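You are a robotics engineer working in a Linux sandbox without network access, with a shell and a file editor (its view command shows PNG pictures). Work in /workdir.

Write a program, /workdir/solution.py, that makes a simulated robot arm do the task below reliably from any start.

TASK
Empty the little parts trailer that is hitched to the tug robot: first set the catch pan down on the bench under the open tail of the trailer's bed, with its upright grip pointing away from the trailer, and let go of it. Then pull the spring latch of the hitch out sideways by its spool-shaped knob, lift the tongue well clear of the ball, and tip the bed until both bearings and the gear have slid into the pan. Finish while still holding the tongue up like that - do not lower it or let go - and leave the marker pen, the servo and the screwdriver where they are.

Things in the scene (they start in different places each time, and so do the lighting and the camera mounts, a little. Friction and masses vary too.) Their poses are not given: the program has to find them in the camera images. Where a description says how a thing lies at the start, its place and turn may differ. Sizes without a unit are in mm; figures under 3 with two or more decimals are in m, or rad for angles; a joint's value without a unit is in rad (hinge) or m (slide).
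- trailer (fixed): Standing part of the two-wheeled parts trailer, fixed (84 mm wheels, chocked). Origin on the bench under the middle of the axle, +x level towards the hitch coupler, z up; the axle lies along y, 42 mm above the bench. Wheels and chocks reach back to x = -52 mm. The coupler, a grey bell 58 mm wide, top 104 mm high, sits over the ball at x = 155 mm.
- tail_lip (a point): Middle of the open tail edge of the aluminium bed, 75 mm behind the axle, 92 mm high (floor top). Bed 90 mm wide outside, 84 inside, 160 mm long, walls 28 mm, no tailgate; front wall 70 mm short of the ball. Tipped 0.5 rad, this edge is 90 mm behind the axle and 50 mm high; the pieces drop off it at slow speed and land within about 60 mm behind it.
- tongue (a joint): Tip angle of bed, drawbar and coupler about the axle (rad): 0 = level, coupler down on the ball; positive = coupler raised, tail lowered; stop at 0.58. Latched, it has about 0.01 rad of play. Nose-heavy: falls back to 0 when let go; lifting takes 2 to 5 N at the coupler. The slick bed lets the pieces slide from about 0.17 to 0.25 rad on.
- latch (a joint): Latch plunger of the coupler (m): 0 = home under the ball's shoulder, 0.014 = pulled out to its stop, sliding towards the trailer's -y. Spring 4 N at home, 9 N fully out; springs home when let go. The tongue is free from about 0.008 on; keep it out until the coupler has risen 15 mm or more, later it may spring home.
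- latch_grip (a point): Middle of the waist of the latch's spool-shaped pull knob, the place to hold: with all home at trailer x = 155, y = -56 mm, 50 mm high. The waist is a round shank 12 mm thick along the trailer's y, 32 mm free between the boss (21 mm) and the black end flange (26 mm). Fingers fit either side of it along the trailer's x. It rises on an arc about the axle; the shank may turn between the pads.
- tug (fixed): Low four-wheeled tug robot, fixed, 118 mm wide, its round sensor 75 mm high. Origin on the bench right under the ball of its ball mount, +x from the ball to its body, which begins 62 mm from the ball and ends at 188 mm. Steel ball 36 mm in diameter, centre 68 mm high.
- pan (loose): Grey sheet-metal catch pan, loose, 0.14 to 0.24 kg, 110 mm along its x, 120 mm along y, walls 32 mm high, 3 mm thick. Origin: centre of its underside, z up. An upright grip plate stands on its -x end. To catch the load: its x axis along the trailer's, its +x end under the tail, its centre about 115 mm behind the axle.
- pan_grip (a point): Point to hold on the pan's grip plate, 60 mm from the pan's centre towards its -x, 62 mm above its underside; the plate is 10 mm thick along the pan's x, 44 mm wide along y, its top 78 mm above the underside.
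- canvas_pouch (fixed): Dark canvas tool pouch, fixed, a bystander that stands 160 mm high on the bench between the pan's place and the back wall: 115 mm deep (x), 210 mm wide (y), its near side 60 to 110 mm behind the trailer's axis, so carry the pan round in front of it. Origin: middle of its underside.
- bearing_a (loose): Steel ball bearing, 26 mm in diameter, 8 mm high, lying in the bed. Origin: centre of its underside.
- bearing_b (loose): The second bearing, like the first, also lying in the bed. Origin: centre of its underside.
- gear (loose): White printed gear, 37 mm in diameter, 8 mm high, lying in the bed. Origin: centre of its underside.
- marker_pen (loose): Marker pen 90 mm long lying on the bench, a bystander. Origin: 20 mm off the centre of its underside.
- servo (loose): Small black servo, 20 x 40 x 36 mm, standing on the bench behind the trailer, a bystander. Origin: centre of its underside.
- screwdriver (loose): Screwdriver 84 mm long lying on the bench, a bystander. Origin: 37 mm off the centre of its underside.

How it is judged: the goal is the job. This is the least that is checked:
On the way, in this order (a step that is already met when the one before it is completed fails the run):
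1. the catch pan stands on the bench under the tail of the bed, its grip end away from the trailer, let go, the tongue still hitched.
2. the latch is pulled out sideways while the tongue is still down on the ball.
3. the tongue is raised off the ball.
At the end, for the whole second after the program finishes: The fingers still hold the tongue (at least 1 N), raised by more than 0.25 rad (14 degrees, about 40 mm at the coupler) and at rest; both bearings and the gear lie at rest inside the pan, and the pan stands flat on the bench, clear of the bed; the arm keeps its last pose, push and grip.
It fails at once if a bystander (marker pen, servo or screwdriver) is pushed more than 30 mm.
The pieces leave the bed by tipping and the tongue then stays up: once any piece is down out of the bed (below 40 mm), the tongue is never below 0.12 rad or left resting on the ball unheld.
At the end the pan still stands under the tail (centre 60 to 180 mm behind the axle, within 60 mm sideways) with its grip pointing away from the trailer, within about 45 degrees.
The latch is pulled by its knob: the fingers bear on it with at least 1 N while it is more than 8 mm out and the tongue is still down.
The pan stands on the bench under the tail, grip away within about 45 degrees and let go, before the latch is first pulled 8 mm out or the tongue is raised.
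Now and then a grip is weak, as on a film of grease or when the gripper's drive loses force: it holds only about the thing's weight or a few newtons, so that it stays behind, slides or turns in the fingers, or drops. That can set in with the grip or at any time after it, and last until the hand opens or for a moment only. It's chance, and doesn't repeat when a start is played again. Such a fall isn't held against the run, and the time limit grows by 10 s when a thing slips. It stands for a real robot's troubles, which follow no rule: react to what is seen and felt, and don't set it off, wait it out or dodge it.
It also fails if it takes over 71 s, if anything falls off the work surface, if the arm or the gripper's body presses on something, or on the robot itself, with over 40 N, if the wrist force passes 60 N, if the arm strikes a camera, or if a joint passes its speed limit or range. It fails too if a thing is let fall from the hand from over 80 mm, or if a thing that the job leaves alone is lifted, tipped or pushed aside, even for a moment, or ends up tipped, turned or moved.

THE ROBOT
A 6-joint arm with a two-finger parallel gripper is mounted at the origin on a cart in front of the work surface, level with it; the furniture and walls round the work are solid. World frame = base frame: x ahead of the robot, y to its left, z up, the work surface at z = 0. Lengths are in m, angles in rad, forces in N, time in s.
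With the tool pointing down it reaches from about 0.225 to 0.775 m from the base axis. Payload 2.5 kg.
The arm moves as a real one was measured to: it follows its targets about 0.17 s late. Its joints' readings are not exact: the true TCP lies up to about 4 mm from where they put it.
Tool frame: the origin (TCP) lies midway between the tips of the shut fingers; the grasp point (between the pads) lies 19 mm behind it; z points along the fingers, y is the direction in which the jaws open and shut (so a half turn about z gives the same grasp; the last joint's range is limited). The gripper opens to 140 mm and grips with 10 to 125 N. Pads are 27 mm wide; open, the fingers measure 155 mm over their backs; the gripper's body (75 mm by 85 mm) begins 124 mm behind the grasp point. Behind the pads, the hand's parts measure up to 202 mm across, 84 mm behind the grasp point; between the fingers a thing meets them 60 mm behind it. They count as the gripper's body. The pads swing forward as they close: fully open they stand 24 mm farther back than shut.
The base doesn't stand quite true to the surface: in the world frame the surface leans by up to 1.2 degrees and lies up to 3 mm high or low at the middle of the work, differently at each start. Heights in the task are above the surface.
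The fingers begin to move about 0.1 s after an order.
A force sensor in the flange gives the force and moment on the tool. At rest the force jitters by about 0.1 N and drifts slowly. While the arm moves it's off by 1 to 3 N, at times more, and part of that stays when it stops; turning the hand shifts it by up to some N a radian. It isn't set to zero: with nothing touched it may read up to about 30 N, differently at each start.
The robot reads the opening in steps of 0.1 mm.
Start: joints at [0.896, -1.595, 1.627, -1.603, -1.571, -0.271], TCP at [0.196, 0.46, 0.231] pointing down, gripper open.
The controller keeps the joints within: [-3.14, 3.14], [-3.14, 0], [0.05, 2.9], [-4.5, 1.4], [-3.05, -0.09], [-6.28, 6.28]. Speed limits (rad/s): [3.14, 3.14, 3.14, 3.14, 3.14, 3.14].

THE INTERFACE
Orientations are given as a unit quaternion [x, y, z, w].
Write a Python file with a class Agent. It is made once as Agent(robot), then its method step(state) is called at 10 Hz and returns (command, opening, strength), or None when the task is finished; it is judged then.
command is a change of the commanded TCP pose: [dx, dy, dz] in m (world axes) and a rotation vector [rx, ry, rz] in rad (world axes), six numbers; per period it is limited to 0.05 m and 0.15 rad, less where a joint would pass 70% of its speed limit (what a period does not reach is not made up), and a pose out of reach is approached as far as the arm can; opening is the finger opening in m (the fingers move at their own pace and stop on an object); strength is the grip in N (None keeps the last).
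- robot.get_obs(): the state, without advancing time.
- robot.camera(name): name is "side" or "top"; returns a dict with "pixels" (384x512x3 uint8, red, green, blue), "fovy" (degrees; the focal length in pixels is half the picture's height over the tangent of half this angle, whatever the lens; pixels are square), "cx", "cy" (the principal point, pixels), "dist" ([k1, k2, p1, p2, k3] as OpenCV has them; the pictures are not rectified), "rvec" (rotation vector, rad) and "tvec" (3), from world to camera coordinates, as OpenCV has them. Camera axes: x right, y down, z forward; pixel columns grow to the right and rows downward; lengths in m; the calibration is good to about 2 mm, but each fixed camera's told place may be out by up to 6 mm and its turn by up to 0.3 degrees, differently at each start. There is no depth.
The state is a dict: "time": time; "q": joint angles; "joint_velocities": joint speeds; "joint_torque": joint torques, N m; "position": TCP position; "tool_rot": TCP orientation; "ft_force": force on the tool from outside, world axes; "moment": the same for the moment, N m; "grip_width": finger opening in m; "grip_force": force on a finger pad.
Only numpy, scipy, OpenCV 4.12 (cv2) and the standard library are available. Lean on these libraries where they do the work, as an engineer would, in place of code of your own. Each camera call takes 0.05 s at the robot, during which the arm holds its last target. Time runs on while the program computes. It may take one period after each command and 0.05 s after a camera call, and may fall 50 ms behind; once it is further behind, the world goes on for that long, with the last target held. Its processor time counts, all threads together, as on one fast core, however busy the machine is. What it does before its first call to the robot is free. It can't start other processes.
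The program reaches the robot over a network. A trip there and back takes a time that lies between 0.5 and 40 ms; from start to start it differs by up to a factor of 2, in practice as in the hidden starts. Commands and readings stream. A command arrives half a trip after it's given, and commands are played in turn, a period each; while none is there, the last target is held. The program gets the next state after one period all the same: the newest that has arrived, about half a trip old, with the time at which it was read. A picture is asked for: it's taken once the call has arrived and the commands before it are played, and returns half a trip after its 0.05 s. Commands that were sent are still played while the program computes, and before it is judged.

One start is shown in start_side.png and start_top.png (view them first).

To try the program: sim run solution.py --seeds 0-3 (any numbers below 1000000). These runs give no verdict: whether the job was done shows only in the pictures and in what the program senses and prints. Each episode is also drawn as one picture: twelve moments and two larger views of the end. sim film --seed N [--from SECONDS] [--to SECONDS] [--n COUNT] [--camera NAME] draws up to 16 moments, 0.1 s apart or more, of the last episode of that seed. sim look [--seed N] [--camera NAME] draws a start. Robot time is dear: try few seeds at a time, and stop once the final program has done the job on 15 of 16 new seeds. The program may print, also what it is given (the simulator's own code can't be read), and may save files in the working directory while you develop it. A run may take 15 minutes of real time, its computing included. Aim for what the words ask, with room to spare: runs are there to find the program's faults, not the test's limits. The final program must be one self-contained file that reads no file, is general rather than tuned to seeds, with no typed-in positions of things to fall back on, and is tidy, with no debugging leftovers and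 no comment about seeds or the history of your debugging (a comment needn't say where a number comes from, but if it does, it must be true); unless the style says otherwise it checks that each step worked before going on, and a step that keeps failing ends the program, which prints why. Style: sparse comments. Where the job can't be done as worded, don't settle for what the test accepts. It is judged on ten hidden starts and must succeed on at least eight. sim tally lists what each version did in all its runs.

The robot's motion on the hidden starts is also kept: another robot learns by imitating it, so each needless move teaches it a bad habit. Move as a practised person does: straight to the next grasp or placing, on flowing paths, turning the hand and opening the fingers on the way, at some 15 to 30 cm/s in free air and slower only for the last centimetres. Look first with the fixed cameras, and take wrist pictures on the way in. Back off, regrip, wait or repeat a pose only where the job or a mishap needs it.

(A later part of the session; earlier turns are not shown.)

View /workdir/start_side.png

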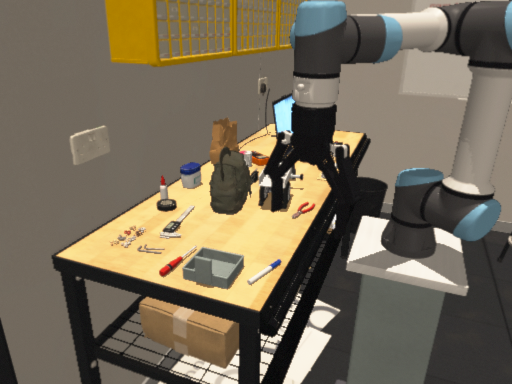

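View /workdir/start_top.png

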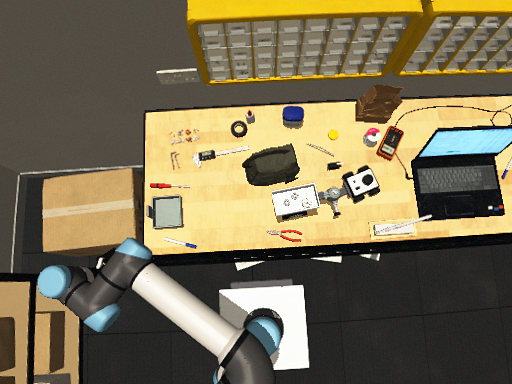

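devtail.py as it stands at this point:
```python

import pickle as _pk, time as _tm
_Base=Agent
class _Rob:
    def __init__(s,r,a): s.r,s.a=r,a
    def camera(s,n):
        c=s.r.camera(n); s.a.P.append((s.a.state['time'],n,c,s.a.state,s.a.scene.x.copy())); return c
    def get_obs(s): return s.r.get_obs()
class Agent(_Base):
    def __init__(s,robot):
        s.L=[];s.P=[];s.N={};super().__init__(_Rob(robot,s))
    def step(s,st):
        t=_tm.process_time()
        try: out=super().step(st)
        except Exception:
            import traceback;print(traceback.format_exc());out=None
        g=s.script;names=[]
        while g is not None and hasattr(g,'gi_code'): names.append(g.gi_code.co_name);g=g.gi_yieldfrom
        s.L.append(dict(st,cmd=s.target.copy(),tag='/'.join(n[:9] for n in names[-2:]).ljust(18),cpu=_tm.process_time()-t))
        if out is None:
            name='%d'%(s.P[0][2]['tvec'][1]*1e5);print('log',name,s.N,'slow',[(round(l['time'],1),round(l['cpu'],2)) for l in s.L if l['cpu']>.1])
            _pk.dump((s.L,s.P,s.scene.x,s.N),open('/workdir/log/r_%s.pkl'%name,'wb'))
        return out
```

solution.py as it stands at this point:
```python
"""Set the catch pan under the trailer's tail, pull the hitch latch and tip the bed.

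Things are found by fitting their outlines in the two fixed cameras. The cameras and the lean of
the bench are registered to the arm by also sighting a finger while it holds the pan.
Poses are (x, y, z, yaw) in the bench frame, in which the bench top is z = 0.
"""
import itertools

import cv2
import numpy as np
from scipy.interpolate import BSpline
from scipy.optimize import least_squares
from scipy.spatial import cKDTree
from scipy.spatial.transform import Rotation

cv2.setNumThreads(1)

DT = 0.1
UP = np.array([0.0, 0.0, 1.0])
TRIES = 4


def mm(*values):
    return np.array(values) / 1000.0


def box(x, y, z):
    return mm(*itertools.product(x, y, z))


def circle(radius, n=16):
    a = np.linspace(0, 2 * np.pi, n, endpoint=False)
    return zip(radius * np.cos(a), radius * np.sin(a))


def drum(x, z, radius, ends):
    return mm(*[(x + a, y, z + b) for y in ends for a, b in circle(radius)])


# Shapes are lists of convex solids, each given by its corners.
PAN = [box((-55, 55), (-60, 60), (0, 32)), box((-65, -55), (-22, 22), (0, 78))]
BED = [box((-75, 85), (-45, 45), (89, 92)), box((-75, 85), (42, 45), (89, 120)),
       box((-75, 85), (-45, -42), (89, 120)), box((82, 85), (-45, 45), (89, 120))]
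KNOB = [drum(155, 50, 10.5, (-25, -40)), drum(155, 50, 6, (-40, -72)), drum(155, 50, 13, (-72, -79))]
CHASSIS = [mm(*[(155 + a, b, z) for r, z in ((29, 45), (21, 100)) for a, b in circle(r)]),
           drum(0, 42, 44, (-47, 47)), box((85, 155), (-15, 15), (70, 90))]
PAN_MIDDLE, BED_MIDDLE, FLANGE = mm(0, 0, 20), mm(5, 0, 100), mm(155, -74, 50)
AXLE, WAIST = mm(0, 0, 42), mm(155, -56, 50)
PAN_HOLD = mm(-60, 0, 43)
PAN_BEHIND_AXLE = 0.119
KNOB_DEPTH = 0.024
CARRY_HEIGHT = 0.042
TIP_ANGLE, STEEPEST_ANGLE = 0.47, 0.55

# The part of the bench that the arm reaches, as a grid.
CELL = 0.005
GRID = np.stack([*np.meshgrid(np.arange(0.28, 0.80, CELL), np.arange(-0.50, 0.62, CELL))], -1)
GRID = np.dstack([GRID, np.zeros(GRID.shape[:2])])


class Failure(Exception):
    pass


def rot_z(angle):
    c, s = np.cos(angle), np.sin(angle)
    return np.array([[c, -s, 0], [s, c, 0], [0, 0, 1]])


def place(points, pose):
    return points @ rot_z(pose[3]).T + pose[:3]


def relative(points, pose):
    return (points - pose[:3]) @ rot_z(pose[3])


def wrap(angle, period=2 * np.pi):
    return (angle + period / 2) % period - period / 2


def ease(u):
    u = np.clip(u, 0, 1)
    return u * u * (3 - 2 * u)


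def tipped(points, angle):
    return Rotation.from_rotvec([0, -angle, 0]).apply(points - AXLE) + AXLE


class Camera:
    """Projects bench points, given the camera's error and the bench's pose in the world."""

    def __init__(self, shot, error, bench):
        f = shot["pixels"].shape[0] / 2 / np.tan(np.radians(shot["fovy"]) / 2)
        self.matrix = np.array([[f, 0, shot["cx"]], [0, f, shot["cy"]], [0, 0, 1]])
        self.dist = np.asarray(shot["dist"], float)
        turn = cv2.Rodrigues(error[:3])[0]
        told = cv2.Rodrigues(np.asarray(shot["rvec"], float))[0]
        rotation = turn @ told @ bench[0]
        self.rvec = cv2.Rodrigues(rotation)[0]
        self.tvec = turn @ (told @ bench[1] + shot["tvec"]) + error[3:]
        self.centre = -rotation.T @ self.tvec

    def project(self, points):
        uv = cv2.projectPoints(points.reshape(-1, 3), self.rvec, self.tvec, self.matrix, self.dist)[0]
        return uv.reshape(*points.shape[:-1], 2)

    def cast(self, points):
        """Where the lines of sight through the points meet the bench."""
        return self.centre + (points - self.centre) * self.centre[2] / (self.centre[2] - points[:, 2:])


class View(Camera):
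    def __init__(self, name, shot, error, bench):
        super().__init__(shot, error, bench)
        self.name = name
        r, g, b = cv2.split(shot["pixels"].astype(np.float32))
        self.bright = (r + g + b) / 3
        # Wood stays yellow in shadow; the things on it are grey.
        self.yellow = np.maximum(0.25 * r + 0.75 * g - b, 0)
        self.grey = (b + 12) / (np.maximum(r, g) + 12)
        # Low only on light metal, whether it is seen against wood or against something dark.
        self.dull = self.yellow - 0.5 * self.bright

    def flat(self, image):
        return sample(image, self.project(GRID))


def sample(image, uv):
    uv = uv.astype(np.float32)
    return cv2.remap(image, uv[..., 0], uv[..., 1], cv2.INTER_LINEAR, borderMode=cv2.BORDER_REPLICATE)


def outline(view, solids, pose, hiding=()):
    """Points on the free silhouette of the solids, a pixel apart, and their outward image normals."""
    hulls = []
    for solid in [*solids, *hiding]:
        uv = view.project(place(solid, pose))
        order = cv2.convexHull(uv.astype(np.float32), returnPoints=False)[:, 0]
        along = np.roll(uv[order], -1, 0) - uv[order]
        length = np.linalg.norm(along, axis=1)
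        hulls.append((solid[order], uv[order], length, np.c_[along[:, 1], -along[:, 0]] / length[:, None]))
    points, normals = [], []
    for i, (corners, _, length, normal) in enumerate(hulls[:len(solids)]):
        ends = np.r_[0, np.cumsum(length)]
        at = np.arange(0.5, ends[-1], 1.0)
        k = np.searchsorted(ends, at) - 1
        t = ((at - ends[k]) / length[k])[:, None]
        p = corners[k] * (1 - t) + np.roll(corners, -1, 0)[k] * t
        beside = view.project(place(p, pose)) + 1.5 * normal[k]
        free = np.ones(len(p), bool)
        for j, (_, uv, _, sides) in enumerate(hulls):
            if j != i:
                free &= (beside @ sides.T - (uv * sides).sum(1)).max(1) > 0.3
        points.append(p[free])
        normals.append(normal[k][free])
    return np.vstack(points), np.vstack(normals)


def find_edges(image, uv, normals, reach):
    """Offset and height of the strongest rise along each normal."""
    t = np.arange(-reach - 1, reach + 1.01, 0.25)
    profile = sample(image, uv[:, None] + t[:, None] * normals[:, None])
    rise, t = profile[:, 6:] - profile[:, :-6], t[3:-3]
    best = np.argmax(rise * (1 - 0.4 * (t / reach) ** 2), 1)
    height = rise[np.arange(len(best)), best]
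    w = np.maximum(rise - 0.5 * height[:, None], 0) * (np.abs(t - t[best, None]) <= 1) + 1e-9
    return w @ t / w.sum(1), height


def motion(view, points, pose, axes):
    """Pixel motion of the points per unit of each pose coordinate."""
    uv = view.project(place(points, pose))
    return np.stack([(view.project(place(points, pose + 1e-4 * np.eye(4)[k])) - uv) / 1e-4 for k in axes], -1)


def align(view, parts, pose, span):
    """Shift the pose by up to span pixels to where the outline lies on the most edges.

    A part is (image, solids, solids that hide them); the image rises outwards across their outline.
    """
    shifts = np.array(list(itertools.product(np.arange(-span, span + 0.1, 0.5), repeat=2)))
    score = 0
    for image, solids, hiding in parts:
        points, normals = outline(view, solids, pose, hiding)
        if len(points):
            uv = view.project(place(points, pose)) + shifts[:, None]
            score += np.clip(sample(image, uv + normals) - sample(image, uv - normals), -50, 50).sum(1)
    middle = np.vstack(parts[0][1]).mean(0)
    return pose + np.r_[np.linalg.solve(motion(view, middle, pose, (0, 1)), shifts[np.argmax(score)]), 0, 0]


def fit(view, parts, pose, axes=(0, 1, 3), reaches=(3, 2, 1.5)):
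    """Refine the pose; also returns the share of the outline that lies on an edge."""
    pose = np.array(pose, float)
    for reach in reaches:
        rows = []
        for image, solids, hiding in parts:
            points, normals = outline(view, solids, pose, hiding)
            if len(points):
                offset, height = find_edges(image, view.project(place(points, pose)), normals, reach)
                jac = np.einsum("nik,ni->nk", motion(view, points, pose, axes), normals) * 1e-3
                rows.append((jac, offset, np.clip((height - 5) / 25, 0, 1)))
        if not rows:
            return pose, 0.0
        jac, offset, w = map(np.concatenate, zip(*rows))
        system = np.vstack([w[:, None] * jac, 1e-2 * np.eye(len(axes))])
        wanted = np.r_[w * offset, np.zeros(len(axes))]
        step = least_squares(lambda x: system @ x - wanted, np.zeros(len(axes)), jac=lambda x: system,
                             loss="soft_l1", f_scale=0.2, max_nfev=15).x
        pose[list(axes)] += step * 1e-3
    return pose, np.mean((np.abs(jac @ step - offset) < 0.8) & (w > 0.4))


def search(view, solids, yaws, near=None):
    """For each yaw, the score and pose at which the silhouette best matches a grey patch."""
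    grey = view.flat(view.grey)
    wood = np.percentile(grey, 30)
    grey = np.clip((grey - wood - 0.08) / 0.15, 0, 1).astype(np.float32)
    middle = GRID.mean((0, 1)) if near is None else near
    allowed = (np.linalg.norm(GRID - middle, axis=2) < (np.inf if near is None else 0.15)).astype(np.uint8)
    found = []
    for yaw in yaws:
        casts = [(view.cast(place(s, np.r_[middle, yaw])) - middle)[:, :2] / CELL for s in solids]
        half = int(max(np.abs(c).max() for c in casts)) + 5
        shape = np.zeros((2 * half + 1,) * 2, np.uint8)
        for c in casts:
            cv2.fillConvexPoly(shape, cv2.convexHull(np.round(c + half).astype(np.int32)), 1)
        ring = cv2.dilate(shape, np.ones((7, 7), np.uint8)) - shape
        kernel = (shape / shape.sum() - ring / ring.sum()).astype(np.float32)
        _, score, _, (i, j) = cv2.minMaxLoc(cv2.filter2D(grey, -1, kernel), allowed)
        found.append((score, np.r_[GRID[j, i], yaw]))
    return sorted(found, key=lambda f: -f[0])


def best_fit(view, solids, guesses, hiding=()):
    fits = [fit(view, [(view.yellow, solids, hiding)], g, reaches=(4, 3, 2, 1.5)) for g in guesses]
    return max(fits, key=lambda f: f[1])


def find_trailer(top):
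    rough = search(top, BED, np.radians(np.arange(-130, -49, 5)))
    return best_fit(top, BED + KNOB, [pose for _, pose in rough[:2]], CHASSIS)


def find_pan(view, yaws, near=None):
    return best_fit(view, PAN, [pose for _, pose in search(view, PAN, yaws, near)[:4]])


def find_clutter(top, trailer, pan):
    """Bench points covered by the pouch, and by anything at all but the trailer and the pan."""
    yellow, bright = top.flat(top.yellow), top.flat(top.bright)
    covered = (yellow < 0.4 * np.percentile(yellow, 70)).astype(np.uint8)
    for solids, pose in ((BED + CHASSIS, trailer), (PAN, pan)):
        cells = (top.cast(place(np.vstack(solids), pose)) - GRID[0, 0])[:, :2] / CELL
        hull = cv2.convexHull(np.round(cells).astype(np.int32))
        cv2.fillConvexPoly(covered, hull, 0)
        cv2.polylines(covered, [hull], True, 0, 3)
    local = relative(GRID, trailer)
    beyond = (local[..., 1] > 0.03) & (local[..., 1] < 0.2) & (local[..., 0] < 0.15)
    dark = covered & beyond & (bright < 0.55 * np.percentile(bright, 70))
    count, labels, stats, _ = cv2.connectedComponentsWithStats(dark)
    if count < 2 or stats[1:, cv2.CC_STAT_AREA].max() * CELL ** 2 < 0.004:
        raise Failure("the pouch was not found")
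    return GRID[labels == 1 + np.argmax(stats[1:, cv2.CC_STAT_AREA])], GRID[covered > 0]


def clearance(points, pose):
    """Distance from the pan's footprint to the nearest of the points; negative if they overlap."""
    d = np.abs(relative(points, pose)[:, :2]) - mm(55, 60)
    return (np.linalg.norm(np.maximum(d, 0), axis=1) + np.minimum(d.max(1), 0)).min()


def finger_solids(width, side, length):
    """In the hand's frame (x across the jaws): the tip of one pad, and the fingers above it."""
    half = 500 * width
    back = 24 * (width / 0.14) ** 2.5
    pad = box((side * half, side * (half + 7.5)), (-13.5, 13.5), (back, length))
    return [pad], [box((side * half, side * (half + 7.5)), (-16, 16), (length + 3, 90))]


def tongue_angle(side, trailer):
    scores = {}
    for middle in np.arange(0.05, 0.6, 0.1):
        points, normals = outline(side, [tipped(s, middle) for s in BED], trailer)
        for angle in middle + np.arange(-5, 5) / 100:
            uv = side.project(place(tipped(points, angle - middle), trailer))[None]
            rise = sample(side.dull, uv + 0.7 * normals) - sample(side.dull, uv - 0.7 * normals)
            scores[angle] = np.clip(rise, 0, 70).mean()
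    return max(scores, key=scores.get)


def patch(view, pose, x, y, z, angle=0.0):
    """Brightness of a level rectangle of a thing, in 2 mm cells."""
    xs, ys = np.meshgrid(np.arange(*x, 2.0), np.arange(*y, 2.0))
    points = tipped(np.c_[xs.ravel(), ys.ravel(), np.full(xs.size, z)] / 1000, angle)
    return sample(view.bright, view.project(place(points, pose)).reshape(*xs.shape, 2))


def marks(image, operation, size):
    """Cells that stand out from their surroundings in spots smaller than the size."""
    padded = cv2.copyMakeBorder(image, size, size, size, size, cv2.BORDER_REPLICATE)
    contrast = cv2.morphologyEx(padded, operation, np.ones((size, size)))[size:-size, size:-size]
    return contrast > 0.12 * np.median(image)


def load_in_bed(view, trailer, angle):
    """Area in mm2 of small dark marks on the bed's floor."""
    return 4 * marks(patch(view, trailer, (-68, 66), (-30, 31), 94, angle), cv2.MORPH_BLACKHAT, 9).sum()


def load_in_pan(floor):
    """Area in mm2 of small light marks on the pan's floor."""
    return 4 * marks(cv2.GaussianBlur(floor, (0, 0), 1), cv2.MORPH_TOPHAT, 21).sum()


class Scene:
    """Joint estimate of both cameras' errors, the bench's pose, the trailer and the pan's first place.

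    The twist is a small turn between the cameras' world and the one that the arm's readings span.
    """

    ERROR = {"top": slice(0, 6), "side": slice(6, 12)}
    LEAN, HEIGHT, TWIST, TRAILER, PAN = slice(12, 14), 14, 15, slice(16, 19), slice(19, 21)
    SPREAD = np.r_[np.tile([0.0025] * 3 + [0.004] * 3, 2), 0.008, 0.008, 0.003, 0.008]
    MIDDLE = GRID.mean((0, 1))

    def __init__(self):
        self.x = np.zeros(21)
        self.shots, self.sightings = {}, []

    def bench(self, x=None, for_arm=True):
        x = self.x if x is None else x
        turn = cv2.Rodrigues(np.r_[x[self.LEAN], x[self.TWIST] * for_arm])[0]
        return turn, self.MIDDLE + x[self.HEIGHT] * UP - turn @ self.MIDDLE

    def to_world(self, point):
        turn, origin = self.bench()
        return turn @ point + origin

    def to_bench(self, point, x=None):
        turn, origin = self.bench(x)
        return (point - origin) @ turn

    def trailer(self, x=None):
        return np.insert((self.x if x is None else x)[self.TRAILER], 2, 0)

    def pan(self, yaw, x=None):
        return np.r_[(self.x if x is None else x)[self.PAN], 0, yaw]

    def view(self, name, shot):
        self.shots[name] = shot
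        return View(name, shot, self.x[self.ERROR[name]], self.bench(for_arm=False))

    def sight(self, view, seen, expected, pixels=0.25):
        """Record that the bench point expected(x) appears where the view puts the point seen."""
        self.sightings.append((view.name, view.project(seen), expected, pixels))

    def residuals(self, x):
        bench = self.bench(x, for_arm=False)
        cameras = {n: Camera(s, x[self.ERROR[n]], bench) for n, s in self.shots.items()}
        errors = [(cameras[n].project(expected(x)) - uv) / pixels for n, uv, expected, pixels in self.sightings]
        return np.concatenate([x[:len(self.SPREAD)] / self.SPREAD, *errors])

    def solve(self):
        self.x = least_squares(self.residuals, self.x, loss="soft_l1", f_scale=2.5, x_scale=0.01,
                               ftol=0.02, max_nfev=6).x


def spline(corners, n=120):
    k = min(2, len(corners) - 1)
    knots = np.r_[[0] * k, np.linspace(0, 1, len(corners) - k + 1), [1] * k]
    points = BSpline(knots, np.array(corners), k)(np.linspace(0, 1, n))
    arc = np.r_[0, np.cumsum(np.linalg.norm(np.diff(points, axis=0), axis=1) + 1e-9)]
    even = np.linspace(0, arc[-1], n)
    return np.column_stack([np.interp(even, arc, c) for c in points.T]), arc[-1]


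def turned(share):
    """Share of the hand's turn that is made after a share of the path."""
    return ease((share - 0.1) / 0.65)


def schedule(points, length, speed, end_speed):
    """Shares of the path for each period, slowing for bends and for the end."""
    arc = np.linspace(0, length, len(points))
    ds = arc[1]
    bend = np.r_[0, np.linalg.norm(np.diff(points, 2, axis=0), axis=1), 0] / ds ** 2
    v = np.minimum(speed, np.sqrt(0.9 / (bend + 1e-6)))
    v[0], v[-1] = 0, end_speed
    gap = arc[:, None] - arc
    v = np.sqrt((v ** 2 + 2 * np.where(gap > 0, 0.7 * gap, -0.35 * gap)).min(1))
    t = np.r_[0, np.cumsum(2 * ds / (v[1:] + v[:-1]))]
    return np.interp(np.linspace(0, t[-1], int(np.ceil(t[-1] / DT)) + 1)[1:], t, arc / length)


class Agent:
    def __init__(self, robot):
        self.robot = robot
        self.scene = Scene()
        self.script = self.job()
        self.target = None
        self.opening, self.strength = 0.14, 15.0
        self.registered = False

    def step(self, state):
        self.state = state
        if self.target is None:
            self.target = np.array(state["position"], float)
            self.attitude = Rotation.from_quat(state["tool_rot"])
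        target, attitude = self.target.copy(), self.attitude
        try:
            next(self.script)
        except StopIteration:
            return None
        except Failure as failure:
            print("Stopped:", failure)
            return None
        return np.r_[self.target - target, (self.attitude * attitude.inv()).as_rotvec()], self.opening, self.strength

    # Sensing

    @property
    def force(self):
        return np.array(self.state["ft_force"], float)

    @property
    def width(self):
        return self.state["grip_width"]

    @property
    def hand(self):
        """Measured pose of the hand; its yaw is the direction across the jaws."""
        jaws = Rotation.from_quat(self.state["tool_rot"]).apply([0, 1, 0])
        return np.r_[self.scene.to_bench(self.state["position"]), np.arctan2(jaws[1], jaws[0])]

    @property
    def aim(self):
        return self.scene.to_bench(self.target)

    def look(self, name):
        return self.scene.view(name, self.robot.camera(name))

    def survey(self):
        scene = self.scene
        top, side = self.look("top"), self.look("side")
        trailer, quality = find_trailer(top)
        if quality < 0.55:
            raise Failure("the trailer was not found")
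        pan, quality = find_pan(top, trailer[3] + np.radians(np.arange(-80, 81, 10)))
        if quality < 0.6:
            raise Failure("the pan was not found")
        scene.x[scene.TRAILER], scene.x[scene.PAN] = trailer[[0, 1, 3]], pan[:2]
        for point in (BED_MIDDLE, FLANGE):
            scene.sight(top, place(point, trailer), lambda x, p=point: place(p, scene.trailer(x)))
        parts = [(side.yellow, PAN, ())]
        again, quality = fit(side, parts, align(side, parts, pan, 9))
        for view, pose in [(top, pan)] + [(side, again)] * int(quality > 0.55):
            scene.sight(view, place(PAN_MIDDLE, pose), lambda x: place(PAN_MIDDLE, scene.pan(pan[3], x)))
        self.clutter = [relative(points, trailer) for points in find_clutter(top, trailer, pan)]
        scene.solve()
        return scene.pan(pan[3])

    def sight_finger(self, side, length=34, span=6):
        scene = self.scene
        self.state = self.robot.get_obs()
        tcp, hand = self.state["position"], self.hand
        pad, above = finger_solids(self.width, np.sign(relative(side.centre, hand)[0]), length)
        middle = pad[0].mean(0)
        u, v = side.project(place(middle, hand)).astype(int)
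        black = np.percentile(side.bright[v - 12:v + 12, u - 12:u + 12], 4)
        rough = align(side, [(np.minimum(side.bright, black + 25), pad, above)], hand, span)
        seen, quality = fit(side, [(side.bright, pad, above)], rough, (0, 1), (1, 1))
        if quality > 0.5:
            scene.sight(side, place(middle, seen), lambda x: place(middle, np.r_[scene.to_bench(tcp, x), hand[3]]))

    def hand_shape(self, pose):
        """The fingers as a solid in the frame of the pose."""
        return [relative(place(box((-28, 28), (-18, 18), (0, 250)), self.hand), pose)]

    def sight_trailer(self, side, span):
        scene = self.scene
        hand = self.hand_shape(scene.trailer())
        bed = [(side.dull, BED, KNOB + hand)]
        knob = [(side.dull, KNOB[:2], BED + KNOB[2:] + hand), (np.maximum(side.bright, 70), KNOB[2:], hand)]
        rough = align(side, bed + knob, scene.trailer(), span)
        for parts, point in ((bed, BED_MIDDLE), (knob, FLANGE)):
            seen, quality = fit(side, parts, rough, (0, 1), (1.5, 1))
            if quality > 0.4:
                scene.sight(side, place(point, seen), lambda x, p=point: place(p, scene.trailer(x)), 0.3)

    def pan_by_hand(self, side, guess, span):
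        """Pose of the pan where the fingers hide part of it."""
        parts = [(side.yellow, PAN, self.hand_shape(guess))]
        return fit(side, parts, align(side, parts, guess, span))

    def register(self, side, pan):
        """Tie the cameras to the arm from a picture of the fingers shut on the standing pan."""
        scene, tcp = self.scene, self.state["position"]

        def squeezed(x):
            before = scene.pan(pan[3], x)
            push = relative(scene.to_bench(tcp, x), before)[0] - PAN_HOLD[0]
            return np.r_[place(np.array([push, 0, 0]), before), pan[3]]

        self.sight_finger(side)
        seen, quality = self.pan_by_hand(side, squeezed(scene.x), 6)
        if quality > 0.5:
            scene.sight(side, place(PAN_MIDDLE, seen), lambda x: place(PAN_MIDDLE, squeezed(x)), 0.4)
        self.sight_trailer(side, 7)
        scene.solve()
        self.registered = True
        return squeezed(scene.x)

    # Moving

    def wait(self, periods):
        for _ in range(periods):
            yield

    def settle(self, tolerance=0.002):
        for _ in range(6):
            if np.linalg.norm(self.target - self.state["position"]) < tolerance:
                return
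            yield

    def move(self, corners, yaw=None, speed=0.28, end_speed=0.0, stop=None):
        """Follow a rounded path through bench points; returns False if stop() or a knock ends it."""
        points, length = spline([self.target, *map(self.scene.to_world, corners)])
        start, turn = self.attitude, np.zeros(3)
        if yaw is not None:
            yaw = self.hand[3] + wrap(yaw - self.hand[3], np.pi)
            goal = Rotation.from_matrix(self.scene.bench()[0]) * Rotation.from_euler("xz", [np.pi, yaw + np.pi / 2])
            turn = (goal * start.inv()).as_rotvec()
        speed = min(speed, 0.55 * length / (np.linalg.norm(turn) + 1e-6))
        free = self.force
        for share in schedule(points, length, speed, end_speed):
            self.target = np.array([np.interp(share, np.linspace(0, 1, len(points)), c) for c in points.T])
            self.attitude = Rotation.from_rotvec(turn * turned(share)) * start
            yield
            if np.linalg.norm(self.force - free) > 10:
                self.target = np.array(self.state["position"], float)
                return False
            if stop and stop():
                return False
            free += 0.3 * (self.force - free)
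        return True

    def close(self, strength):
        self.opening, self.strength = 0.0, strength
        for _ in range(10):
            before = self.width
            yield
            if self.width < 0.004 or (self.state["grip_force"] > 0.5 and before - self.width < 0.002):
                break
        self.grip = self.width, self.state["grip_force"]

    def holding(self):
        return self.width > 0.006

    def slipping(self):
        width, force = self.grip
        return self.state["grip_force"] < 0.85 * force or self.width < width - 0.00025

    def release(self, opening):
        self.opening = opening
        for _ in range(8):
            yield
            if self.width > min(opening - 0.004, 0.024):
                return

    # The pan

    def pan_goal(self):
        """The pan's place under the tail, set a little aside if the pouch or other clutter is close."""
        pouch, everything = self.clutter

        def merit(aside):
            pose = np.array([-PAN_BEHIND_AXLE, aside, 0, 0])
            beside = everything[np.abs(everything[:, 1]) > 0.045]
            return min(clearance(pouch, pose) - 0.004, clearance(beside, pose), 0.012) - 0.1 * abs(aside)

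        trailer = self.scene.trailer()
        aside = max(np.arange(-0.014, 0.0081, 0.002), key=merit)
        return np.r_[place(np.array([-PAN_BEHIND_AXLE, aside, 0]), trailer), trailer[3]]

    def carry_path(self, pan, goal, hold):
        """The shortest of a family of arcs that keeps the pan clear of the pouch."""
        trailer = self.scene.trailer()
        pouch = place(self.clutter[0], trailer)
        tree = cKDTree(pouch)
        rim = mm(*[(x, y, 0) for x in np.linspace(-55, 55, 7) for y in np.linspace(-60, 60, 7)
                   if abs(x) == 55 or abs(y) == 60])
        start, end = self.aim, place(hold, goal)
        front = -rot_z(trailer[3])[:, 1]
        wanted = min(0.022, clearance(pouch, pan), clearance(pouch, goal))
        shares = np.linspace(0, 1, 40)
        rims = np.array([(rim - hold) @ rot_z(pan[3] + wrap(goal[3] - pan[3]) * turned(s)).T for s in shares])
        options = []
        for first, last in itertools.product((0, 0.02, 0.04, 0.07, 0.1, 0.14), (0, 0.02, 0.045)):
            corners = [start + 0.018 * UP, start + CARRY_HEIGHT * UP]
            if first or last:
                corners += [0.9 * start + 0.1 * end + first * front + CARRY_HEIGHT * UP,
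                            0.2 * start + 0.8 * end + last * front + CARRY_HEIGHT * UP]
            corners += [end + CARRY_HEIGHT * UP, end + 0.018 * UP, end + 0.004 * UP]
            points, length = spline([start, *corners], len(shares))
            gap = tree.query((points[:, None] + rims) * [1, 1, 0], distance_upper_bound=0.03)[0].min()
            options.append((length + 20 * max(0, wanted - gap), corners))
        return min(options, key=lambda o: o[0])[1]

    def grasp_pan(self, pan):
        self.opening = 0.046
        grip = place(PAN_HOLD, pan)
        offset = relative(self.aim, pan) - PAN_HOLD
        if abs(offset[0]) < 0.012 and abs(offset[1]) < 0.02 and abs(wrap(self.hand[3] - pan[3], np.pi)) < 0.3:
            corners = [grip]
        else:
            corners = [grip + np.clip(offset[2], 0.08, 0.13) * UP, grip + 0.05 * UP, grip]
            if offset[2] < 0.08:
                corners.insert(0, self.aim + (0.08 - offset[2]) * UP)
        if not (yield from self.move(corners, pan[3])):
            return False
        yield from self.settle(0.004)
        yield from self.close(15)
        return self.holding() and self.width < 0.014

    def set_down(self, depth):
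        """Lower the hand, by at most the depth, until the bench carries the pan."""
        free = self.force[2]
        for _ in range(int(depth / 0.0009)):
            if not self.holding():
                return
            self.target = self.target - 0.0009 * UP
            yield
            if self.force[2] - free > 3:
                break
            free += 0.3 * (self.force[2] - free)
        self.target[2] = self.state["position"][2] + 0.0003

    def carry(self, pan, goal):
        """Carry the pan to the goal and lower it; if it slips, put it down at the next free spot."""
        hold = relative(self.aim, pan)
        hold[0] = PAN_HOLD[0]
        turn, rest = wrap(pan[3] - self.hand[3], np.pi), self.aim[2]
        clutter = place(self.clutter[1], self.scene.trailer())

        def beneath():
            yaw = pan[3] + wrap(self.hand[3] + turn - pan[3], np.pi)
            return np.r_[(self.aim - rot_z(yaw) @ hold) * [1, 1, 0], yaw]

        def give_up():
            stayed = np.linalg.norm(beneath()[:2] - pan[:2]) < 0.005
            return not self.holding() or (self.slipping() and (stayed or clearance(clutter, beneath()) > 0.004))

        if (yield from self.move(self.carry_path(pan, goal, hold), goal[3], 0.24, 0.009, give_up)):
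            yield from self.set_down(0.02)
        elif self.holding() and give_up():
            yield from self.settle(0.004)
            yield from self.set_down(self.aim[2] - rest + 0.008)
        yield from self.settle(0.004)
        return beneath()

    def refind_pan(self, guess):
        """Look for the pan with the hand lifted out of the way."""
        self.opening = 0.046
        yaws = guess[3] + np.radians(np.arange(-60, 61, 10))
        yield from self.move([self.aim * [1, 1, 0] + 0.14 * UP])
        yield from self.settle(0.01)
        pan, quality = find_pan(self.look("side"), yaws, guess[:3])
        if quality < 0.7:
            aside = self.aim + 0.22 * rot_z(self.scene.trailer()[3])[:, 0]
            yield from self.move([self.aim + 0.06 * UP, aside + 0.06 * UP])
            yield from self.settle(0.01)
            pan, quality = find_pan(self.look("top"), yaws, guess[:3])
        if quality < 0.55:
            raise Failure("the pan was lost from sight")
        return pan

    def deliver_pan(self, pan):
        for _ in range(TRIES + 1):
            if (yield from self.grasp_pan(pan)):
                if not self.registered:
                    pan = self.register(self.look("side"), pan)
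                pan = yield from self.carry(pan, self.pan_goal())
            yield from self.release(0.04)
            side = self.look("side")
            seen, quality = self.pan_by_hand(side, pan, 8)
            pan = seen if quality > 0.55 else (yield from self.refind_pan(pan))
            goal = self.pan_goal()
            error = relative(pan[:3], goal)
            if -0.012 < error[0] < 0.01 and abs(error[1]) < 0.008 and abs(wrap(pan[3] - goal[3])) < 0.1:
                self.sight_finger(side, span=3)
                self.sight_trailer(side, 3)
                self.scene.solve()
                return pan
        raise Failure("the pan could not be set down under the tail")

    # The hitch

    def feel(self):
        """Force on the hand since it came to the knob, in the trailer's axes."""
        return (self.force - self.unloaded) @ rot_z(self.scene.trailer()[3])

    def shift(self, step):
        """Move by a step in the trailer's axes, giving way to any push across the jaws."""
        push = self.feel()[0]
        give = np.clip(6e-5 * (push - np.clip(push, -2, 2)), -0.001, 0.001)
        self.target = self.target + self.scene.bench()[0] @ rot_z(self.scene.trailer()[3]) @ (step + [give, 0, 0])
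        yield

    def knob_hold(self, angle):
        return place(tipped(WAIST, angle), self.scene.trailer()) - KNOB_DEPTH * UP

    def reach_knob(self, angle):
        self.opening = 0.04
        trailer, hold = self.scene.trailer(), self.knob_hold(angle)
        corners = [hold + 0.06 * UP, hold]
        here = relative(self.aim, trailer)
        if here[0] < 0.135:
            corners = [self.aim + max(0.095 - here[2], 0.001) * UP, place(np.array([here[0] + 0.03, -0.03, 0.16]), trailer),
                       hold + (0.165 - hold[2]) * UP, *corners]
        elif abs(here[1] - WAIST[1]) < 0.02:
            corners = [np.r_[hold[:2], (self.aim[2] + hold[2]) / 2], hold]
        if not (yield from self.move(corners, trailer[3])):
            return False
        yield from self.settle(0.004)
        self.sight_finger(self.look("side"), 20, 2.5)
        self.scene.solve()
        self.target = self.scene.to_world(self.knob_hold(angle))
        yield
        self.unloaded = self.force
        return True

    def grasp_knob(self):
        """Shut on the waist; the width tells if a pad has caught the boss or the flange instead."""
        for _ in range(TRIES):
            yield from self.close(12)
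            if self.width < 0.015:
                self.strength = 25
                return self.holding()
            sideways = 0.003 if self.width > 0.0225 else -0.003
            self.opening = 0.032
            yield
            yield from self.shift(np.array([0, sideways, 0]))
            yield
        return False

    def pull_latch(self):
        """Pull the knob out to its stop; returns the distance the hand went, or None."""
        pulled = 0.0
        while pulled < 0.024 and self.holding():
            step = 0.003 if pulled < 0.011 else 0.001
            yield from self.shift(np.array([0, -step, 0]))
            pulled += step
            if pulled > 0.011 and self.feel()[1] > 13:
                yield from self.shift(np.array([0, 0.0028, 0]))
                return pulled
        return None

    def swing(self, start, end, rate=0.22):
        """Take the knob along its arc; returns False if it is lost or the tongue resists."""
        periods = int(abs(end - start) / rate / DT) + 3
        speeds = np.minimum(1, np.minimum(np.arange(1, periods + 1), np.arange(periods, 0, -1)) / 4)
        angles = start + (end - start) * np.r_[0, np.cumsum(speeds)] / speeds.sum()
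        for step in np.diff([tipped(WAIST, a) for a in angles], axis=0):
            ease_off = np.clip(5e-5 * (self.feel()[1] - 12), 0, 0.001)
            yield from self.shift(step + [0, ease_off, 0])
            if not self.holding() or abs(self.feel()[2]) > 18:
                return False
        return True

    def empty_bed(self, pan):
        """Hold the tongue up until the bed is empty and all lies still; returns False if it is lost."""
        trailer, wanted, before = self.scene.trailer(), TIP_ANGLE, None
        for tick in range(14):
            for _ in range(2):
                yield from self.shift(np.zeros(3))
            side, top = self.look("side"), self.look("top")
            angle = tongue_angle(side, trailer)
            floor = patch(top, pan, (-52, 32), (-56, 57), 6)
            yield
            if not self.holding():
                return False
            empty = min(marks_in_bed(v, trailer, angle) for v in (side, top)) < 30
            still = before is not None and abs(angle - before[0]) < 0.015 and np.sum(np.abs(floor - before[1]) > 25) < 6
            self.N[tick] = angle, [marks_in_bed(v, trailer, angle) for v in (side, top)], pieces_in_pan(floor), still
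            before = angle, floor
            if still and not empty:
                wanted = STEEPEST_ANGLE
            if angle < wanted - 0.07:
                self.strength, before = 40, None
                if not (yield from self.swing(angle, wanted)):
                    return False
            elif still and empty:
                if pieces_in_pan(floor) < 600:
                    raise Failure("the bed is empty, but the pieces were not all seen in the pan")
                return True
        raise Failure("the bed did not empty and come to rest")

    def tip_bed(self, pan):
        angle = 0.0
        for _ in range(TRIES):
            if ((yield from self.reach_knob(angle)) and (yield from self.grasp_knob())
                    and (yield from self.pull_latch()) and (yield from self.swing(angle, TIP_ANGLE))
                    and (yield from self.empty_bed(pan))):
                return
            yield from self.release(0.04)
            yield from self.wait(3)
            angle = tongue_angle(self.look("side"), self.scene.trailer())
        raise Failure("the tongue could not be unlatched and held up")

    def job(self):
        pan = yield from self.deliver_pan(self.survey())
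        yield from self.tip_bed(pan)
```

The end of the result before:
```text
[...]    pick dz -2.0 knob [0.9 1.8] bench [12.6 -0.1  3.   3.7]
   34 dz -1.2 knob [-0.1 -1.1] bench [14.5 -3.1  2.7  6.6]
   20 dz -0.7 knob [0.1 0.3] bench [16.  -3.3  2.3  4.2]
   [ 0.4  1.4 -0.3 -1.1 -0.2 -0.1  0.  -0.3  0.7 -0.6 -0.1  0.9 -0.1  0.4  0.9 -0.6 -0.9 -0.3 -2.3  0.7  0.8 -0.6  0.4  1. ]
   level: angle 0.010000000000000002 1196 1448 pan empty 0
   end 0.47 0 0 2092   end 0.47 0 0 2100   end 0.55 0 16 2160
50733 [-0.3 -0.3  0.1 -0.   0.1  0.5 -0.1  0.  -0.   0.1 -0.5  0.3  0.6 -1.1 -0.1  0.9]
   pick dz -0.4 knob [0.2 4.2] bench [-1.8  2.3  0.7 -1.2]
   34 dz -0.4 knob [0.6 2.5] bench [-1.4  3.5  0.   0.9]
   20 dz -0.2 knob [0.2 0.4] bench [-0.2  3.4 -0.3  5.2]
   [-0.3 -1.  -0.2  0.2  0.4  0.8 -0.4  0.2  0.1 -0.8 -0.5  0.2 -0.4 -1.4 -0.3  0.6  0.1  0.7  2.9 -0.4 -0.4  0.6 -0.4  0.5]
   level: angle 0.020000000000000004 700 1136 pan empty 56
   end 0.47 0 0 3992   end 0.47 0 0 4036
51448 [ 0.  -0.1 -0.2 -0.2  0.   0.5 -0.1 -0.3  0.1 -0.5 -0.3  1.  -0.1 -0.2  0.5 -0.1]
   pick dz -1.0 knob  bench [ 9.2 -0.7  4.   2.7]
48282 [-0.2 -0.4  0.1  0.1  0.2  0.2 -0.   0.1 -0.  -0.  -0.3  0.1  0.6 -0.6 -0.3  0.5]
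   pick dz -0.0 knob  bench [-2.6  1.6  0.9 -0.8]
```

```bash
cd /workdir; python3 - <<'E'
s=open('solution.py').read()
def rep(a,b,n=1):
    global s
    assert s.count(a)==n,(a,s.count(a))
    s=s.replace(a,b)
def between(a,b,new):
    global s
    i=s.index(a);j=s.index(b,i) if b else len(s);s=s[:i]+new+s[j:]
rep('return ease((share - 0.1) / 0.65)','return ease((share - 0.06) / 0.76)')
rep('0.55 * length','0.68 * length')
rep('''        self.registered = False
''','''        self.registered = False
        self.clutter = self.grip = self.unloaded = self.left_at = None
''')
between('    def release(','    # The pan','''    def release(self):
        self.opening = 0.032
        for _ in range(8):
            yield
            if self.width > 0.024:
                return

''')
rep('np.arange(-0.014, 0.0081, 0.002)','np.arange(-0.012, 0.0081, 0.002)')
rep('''        front = -rot_z(trailer[3])[:, 1]
''','''        if np.linalg.norm(start - end) < 0.04:
            return [start + 0.016 * UP, end + 0.016 * UP, end + 0.005 * UP]
        front = -rot_z(trailer[3])[:, 1]
''')
rep('end + 0.018 * UP, end + 0.004 * UP]','end + 0.018 * UP, end + 0.005 * UP]')
between('    def grasp_pan','    def set_down','''    def in_place(self, pan):
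        trailer = self.scene.trailer()
        x, y, _ = relative(pan[:3], trailer)
        return -0.131 < x < -0.103 and abs(y) < 0.017 and abs(wrap(pan[3] - trailer[3])) < 0.12

    def grasp_pan(self, pan):
        self.opening = 0.046
        grip, here = place(PAN_HOLD, pan), self.aim
        offset = relative(here, pan) - PAN_HOLD
        if abs(offset[0]) < 0.012 and abs(offset[1]) < 0.02 and abs(wrap(self.hand[3] - pan[3], np.pi)) < 0.3:
            corners = [grip]
        else:
            height = OVER_BED if np.linalg.norm(offset[:2]) > 0.1 else 0.125
            corners = [np.r_[grip[:2], height], grip + 0.05 * UP, grip]
            if here[2] < height - 0.01:
                corners = [np.r_[here[:2], (here[2] + height) / 2], np.r_[here[:2], height], *corners]
        if not (yield from self.move(corners, pan[3])):
            yield from self.move([self.aim + 0.02 * UP])
            return False
        yield from self.settle(0.004)
        yield from self.close(15)
        return self.holding() and self.width < 0.014

''')
rep('CARRY_HEIGHT = 0.042\n','CARRY_HEIGHT, OVER_BED = 0.042, 0.165\n')
between('    def deliver_pan','    # The hitch','''    def tie_released_pan(self, side, pan):
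        """The jaws centred the grip plate, which tells the pan's distance better than the side camera does."""
        scene, hand = self.scene, self.hand
        across, ray = rot_z(pan[3])[:, 0], (pan[:3] - side.centre) * [1, 1, 0]
        slide = ray * ((hand[:3] - place(PAN_HOLD, pan)) @ across) / (ray @ across)
        if np.linalg.norm(slide) > 0.015:
            return pan
        self.left_at = left_at = scene.to_world(place(PAN_MIDDLE, pan) + slide)
        scene.sight(side, place(PAN_MIDDLE, pan), lambda x: np.r_[scene.to_bench(left_at, x)[:2], PAN_MIDDLE[2]], 0.4)
        return pan + np.r_[slide, 0]

    def deliver_pan(self, pan):
        for _ in range(TRIES + 1):
            if (yield from self.grasp_pan(pan)):
                if not self.registered:
                    pan = self.register(self.look("side"), pan)
                pan = yield from self.carry(pan, self.pan_goal())
            held, self.left_at = self.holding() and self.width < 0.014, None
            yield from self.release()
            shot = self.robot.camera("side")
            if held:
                self.sight_finger(self.scene.view("side", shot), span=3)
                self.scene.solve()
            side = self.scene.view("side", shot)
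            seen, quality = self.pan_by_hand(side, pan, 8)
            if quality < 0.55:
                pan = yield from self.refind_pan(pan)
            else:
                pan = self.tie_released_pan(side, seen) if held else seen
            if self.in_place(pan):
                return pan
        raise Failure("the pan could not be set down under the tail")

    def check_pan(self, pan):
        """The pan's pose from above, once the arm no longer hides it."""
        scene, left_at = self.scene, self.left_at
        top = self.look("top")
        parts = [(top.yellow, PAN, [relative(place(s, scene.trailer()), pan) for s in BED + CHASSIS])]
        seen, quality = fit(top, parts, align(top, parts, pan, 6), reaches=(2, 1.5))
        if quality < 0.5:
            raise Failure("the pan is not to be seen under the tail")
        if left_at is not None and np.linalg.norm(seen[:2] - pan[:2]) < 0.008:
            scene.sight(top, place(PAN_MIDDLE, seen), lambda x: np.r_[scene.to_bench(left_at, x)[:2], PAN_MIDDLE[2]], 0.4)
        return seen

''')
between('    def reach_knob','    def grasp_knob','''    def reach_knob(self, angle):
        self.opening = 0.04
        trailer = self.scene.trailer()
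        for _ in range(TRIES):
            hold, here = self.knob_hold(angle), self.aim
            corners = [np.r_[hold[:2], (here[2] + hold[2]) / 2], hold]
            x = relative(here, trailer)[0]
            if x < 0.05:
                corners = [np.r_[here[:2], max(here[2], 0.095)], place(np.array([x + 0.03, -0.03, OVER_BED]), trailer),
                           np.r_[hold[:2], OVER_BED], hold + 0.06 * UP, hold]
            if (yield from self.move(corners, trailer[3])):
                yield from self.settle(0.004)
                self.sight_finger(self.look("side"), 20, 2.5)
                return
            self.opening = 0.055
            yield from self.move([self.aim + 0.03 * UP])
        raise Failure("the hand is blocked on its way to the knob")

''')
rep('''    def grasp_knob(self):
        """Shut on the waist; the width tells if a pad has caught the boss or the flange instead."""
''','''    def grasp_knob(self, angle):
        """Shut on the waist; the width tells if a pad has caught the boss or the flange instead."""
        self.scene.solve()
        self.target = self.scene.to_world(self.knob_hold(angle))
        self.unloaded = self.force
        yield
''')
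between('    def pull_latch',None,'''    def pull_latch(self):
        """Pull the knob out until its stop is felt, then ease off the stop."""
        pulled = 0.0
        while pulled < 0.024 and self.holding():
            step = 0.003 if pulled < 0.011 else 0.001
            yield from self.shift(np.array([0, -step, 0]))
            pulled += step
            if pulled > 0.011 and self.feel()[1] > 13:
                yield from self.shift(np.array([0, 0.0028, 0]))
                return True
        return False

    def swing(self, start, end):
        """Take the knob along its arc, unless it is lost or the tongue resists."""
        periods = int(abs(end - start) / TIP_RATE / DT) + 3
        speeds = np.minimum(1, np.minimum(np.arange(1, periods + 1), np.arange(periods, 0, -1)) / 4)
        angles = start + (end - start) * np.r_[0, np.cumsum(speeds)] / speeds.sum()
        for step in np.diff([tipped(WAIST, a) for a in angles], axis=0):
            ease_off = np.clip(5e-5 * (self.feel()[1] - 12), 0, 0.001)
            yield from self.shift(step + [0, ease_off, 0])
            if not self.holding():
                return
            if self.feel()[2] < -16:
                self.target[2] = self.state["position"][2]
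                return

    def empty_bed(self, pan):
        """Hold the tongue up until the bed is empty and all lies still; returns False if it is not up."""
        trailer, wanted = self.scene.trailer(), TIP_ANGLE
        before, calm, needed = None, 0, 1
        for _ in range(16):
            yield from self.shift(np.zeros(3))
            if not self.holding():
                return False
            side, top = self.look("side"), self.look("top")
            angle = tongue_angle(side, trailer)
            floor = patch(top, pan, (-50, 32), (-54, 55), 6)
            empty = min(load_in_bed(view, trailer, angle) for view in (side, top)) < 60
            yield from self.shift(np.zeros(3))
            if not self.holding() or angle < 0.08:
                return False
            if before and abs(angle - before[0]) < 0.015 and np.sum(np.abs(floor - before[1]) > 25) < 6:
                calm += 1
            else:
                before, calm = (angle, floor), 0
            if calm > 2 and not empty:
                wanted = STEEPEST_ANGLE
            if angle < wanted - 0.06:
                self.strength, before, needed = 35, None, 3
                yield from self.swing(angle, wanted)
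            elif calm >= needed and empty:
                if load_in_pan(floor) < 600:
                    raise Failure("the bed is empty, but no pieces are to be seen in the pan")
                return True
        raise Failure("the bed did not empty and come to rest")

    def tip_bed(self, pan):
        angle = 0.0
        for _ in range(TRIES):
            if (yield from self.grasp_knob(angle)) and (yield from self.pull_latch()):
                yield from self.swing(angle, TIP_ANGLE)
                if (yield from self.empty_bed(pan)):
                    return
            yield from self.release()
            yield from self.wait(2)
            angle = tongue_angle(self.look("side"), self.scene.trailer())
            angle = angle if angle > 0.055 else 0.0
            yield from self.reach_knob(angle)
        raise Failure("the tongue could not be unlatched and held up")

    def job(self):
        pan = self.survey()
        for _ in range(TRIES):
            pan = yield from self.deliver_pan(pan)
            yield from self.reach_knob(0.0)
            pan = self.check_pan(pan)
            if self.in_place(pan):
                return (yield from self.tip_bed(pan))
        raise Failure("the pan does not stay under the tail")
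''')
rep('TIP_ANGLE, STEEPEST_ANGLE = 0.47, 0.55','TIP_ANGLE, STEEPEST_ANGLE, TIP_RATE = 0.47, 0.55, 0.22')
open('solution.py','w').write(s)
d=open('devtail.py').read()
d+='''    def note(s,k,v): s.N.setdefault(k,[]).append(v)
    def in_place(s,pan):
        tr=s.scene.trailer(); s.note('pan',(relative(pan[:3],tr)[:2]*1e3).round().tolist()+[round(float(pan[3]-tr[3]),2)]); return super().in_place(pan)
    def pan_goal(s):
        g=super().pan_goal(); s.note('aside',round(float(relative(g[:3],s.scene.trailer())[1]*1e3))); return g
    def close(s,f):
        yield from super().close(f); s.note('w',round(s.width*1e3,1))
    def refind_pan(s,g):
        s.note('refind',round(s.state['time'],1)); return (yield from super().refind_pan(g))
'''
d=d.replace("s.N,'slow'","s.N,'ang',_A,'slow'").replace("_Base=Agent","""_Base=Agent
_A=[];_ta=tongue_angle
def tongue_angle(*a):
    r=_ta(*a);_A.append(round(float(r),2));return r""")
open('devtail.py','w').write(d)
E
cat solution.py devtail.py > dev.py; sim run dev.py --seeds 4,9-13 | grep -v drawn
```

```text
seed 4: ran (16.23 s, 0.28 s of it while the program computed)
  peaks (forces smoothed over 0.04 s; joint_speed as a share of its limit): {'wrist_N': 22.18, 'joint_speed': 0.31}
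  printed:
    log 51819 {'w': [9.5, 11.2], 'aside': [-2], 'pan': [[-119.0, -5.0, 0.01], [-119.0, -5.0, 0.0]]} ang [0.46, 0.47] slow [(0.0, 0.2)]
seed 9: ran (15.37 s, 0.24 s of it while the program computed)
  peaks (forces smoothed over 0.04 s; joint_speed as a share of its limit): {'wrist_N': 23.81, 'joint_speed': 0.19}
  printed:
    log 50650 {'w': [9.5, 11.2], 'aside': [0], 'pan': [[-117.0, 3.0, 0.01], [-116.0, 3.0, 0.01]]} ang [0.47, 0.47] slow [(0.0, 0.19)]
seed 10: ran (16.31 s, 0.26 s of it while the program computed)
  peaks (forces smoothed over 0.04 s; joint_speed as a share of its limit): {'wrist_N': 21.27, 'joint_speed': 0.19}
  printed:
    log 50151 {'w': [9.5, 11.2], 'aside': [0], 'pan': [[-117.0, 2.0, 0.01], [-117.0, 2.0, 0.0]]} ang [0.47, 0.48, 0.47] slow [(0.0, 0.19)]
seed 11: ran (15.66 s, 0.27 s of it while the program computed)
  peaks (forces smoothed over 0.04 s; joint_speed as a share of its limit): {'wrist_N': 22.23, 'joint_speed': 0.26}
  printed:
    log 50974 {'w': [9.4, 11.2], 'aside': [-4], 'pan': [[-119.0, -6.0, 0.01], [-117.0, -3.0, 0.01]]} ang [0.47, 0.48] slow [(0.0, 0.19)]
seed 12: ran (15.46 s, 0.2 s of it while the program computed)
  peaks (forces smoothed over 0.04 s; joint_speed as a share of its limit): {'wrist_N': 23.75, 'joint_speed': 0.17}
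  printed:
    log 50195 {'w': [9.5, 11.2], 'aside': [-12], 'pan': [[-119.0, -12.0, 0.04], [-116.0, -12.0, 0.0]]} ang [0.48, 0.48] slow [(0.0, 0.18)]
seed 13: ran (15.69 s, 0.28 s of it while the program computed)
  peaks (forces smoothed over 0.04 s; joint_speed as a share of its limit): {'wrist_N': 21.14, 'joint_speed': 0.2}
  printed:
    log 49067 {'w': [9.5, 11.2], 'aside': [0], 'pan': [[-119.0, -2.0, 0.01], [-120.0, -1.0, 0.01]]} ang [0.47, 0.48] slow [(0.0, 0.16)]
6 run
```

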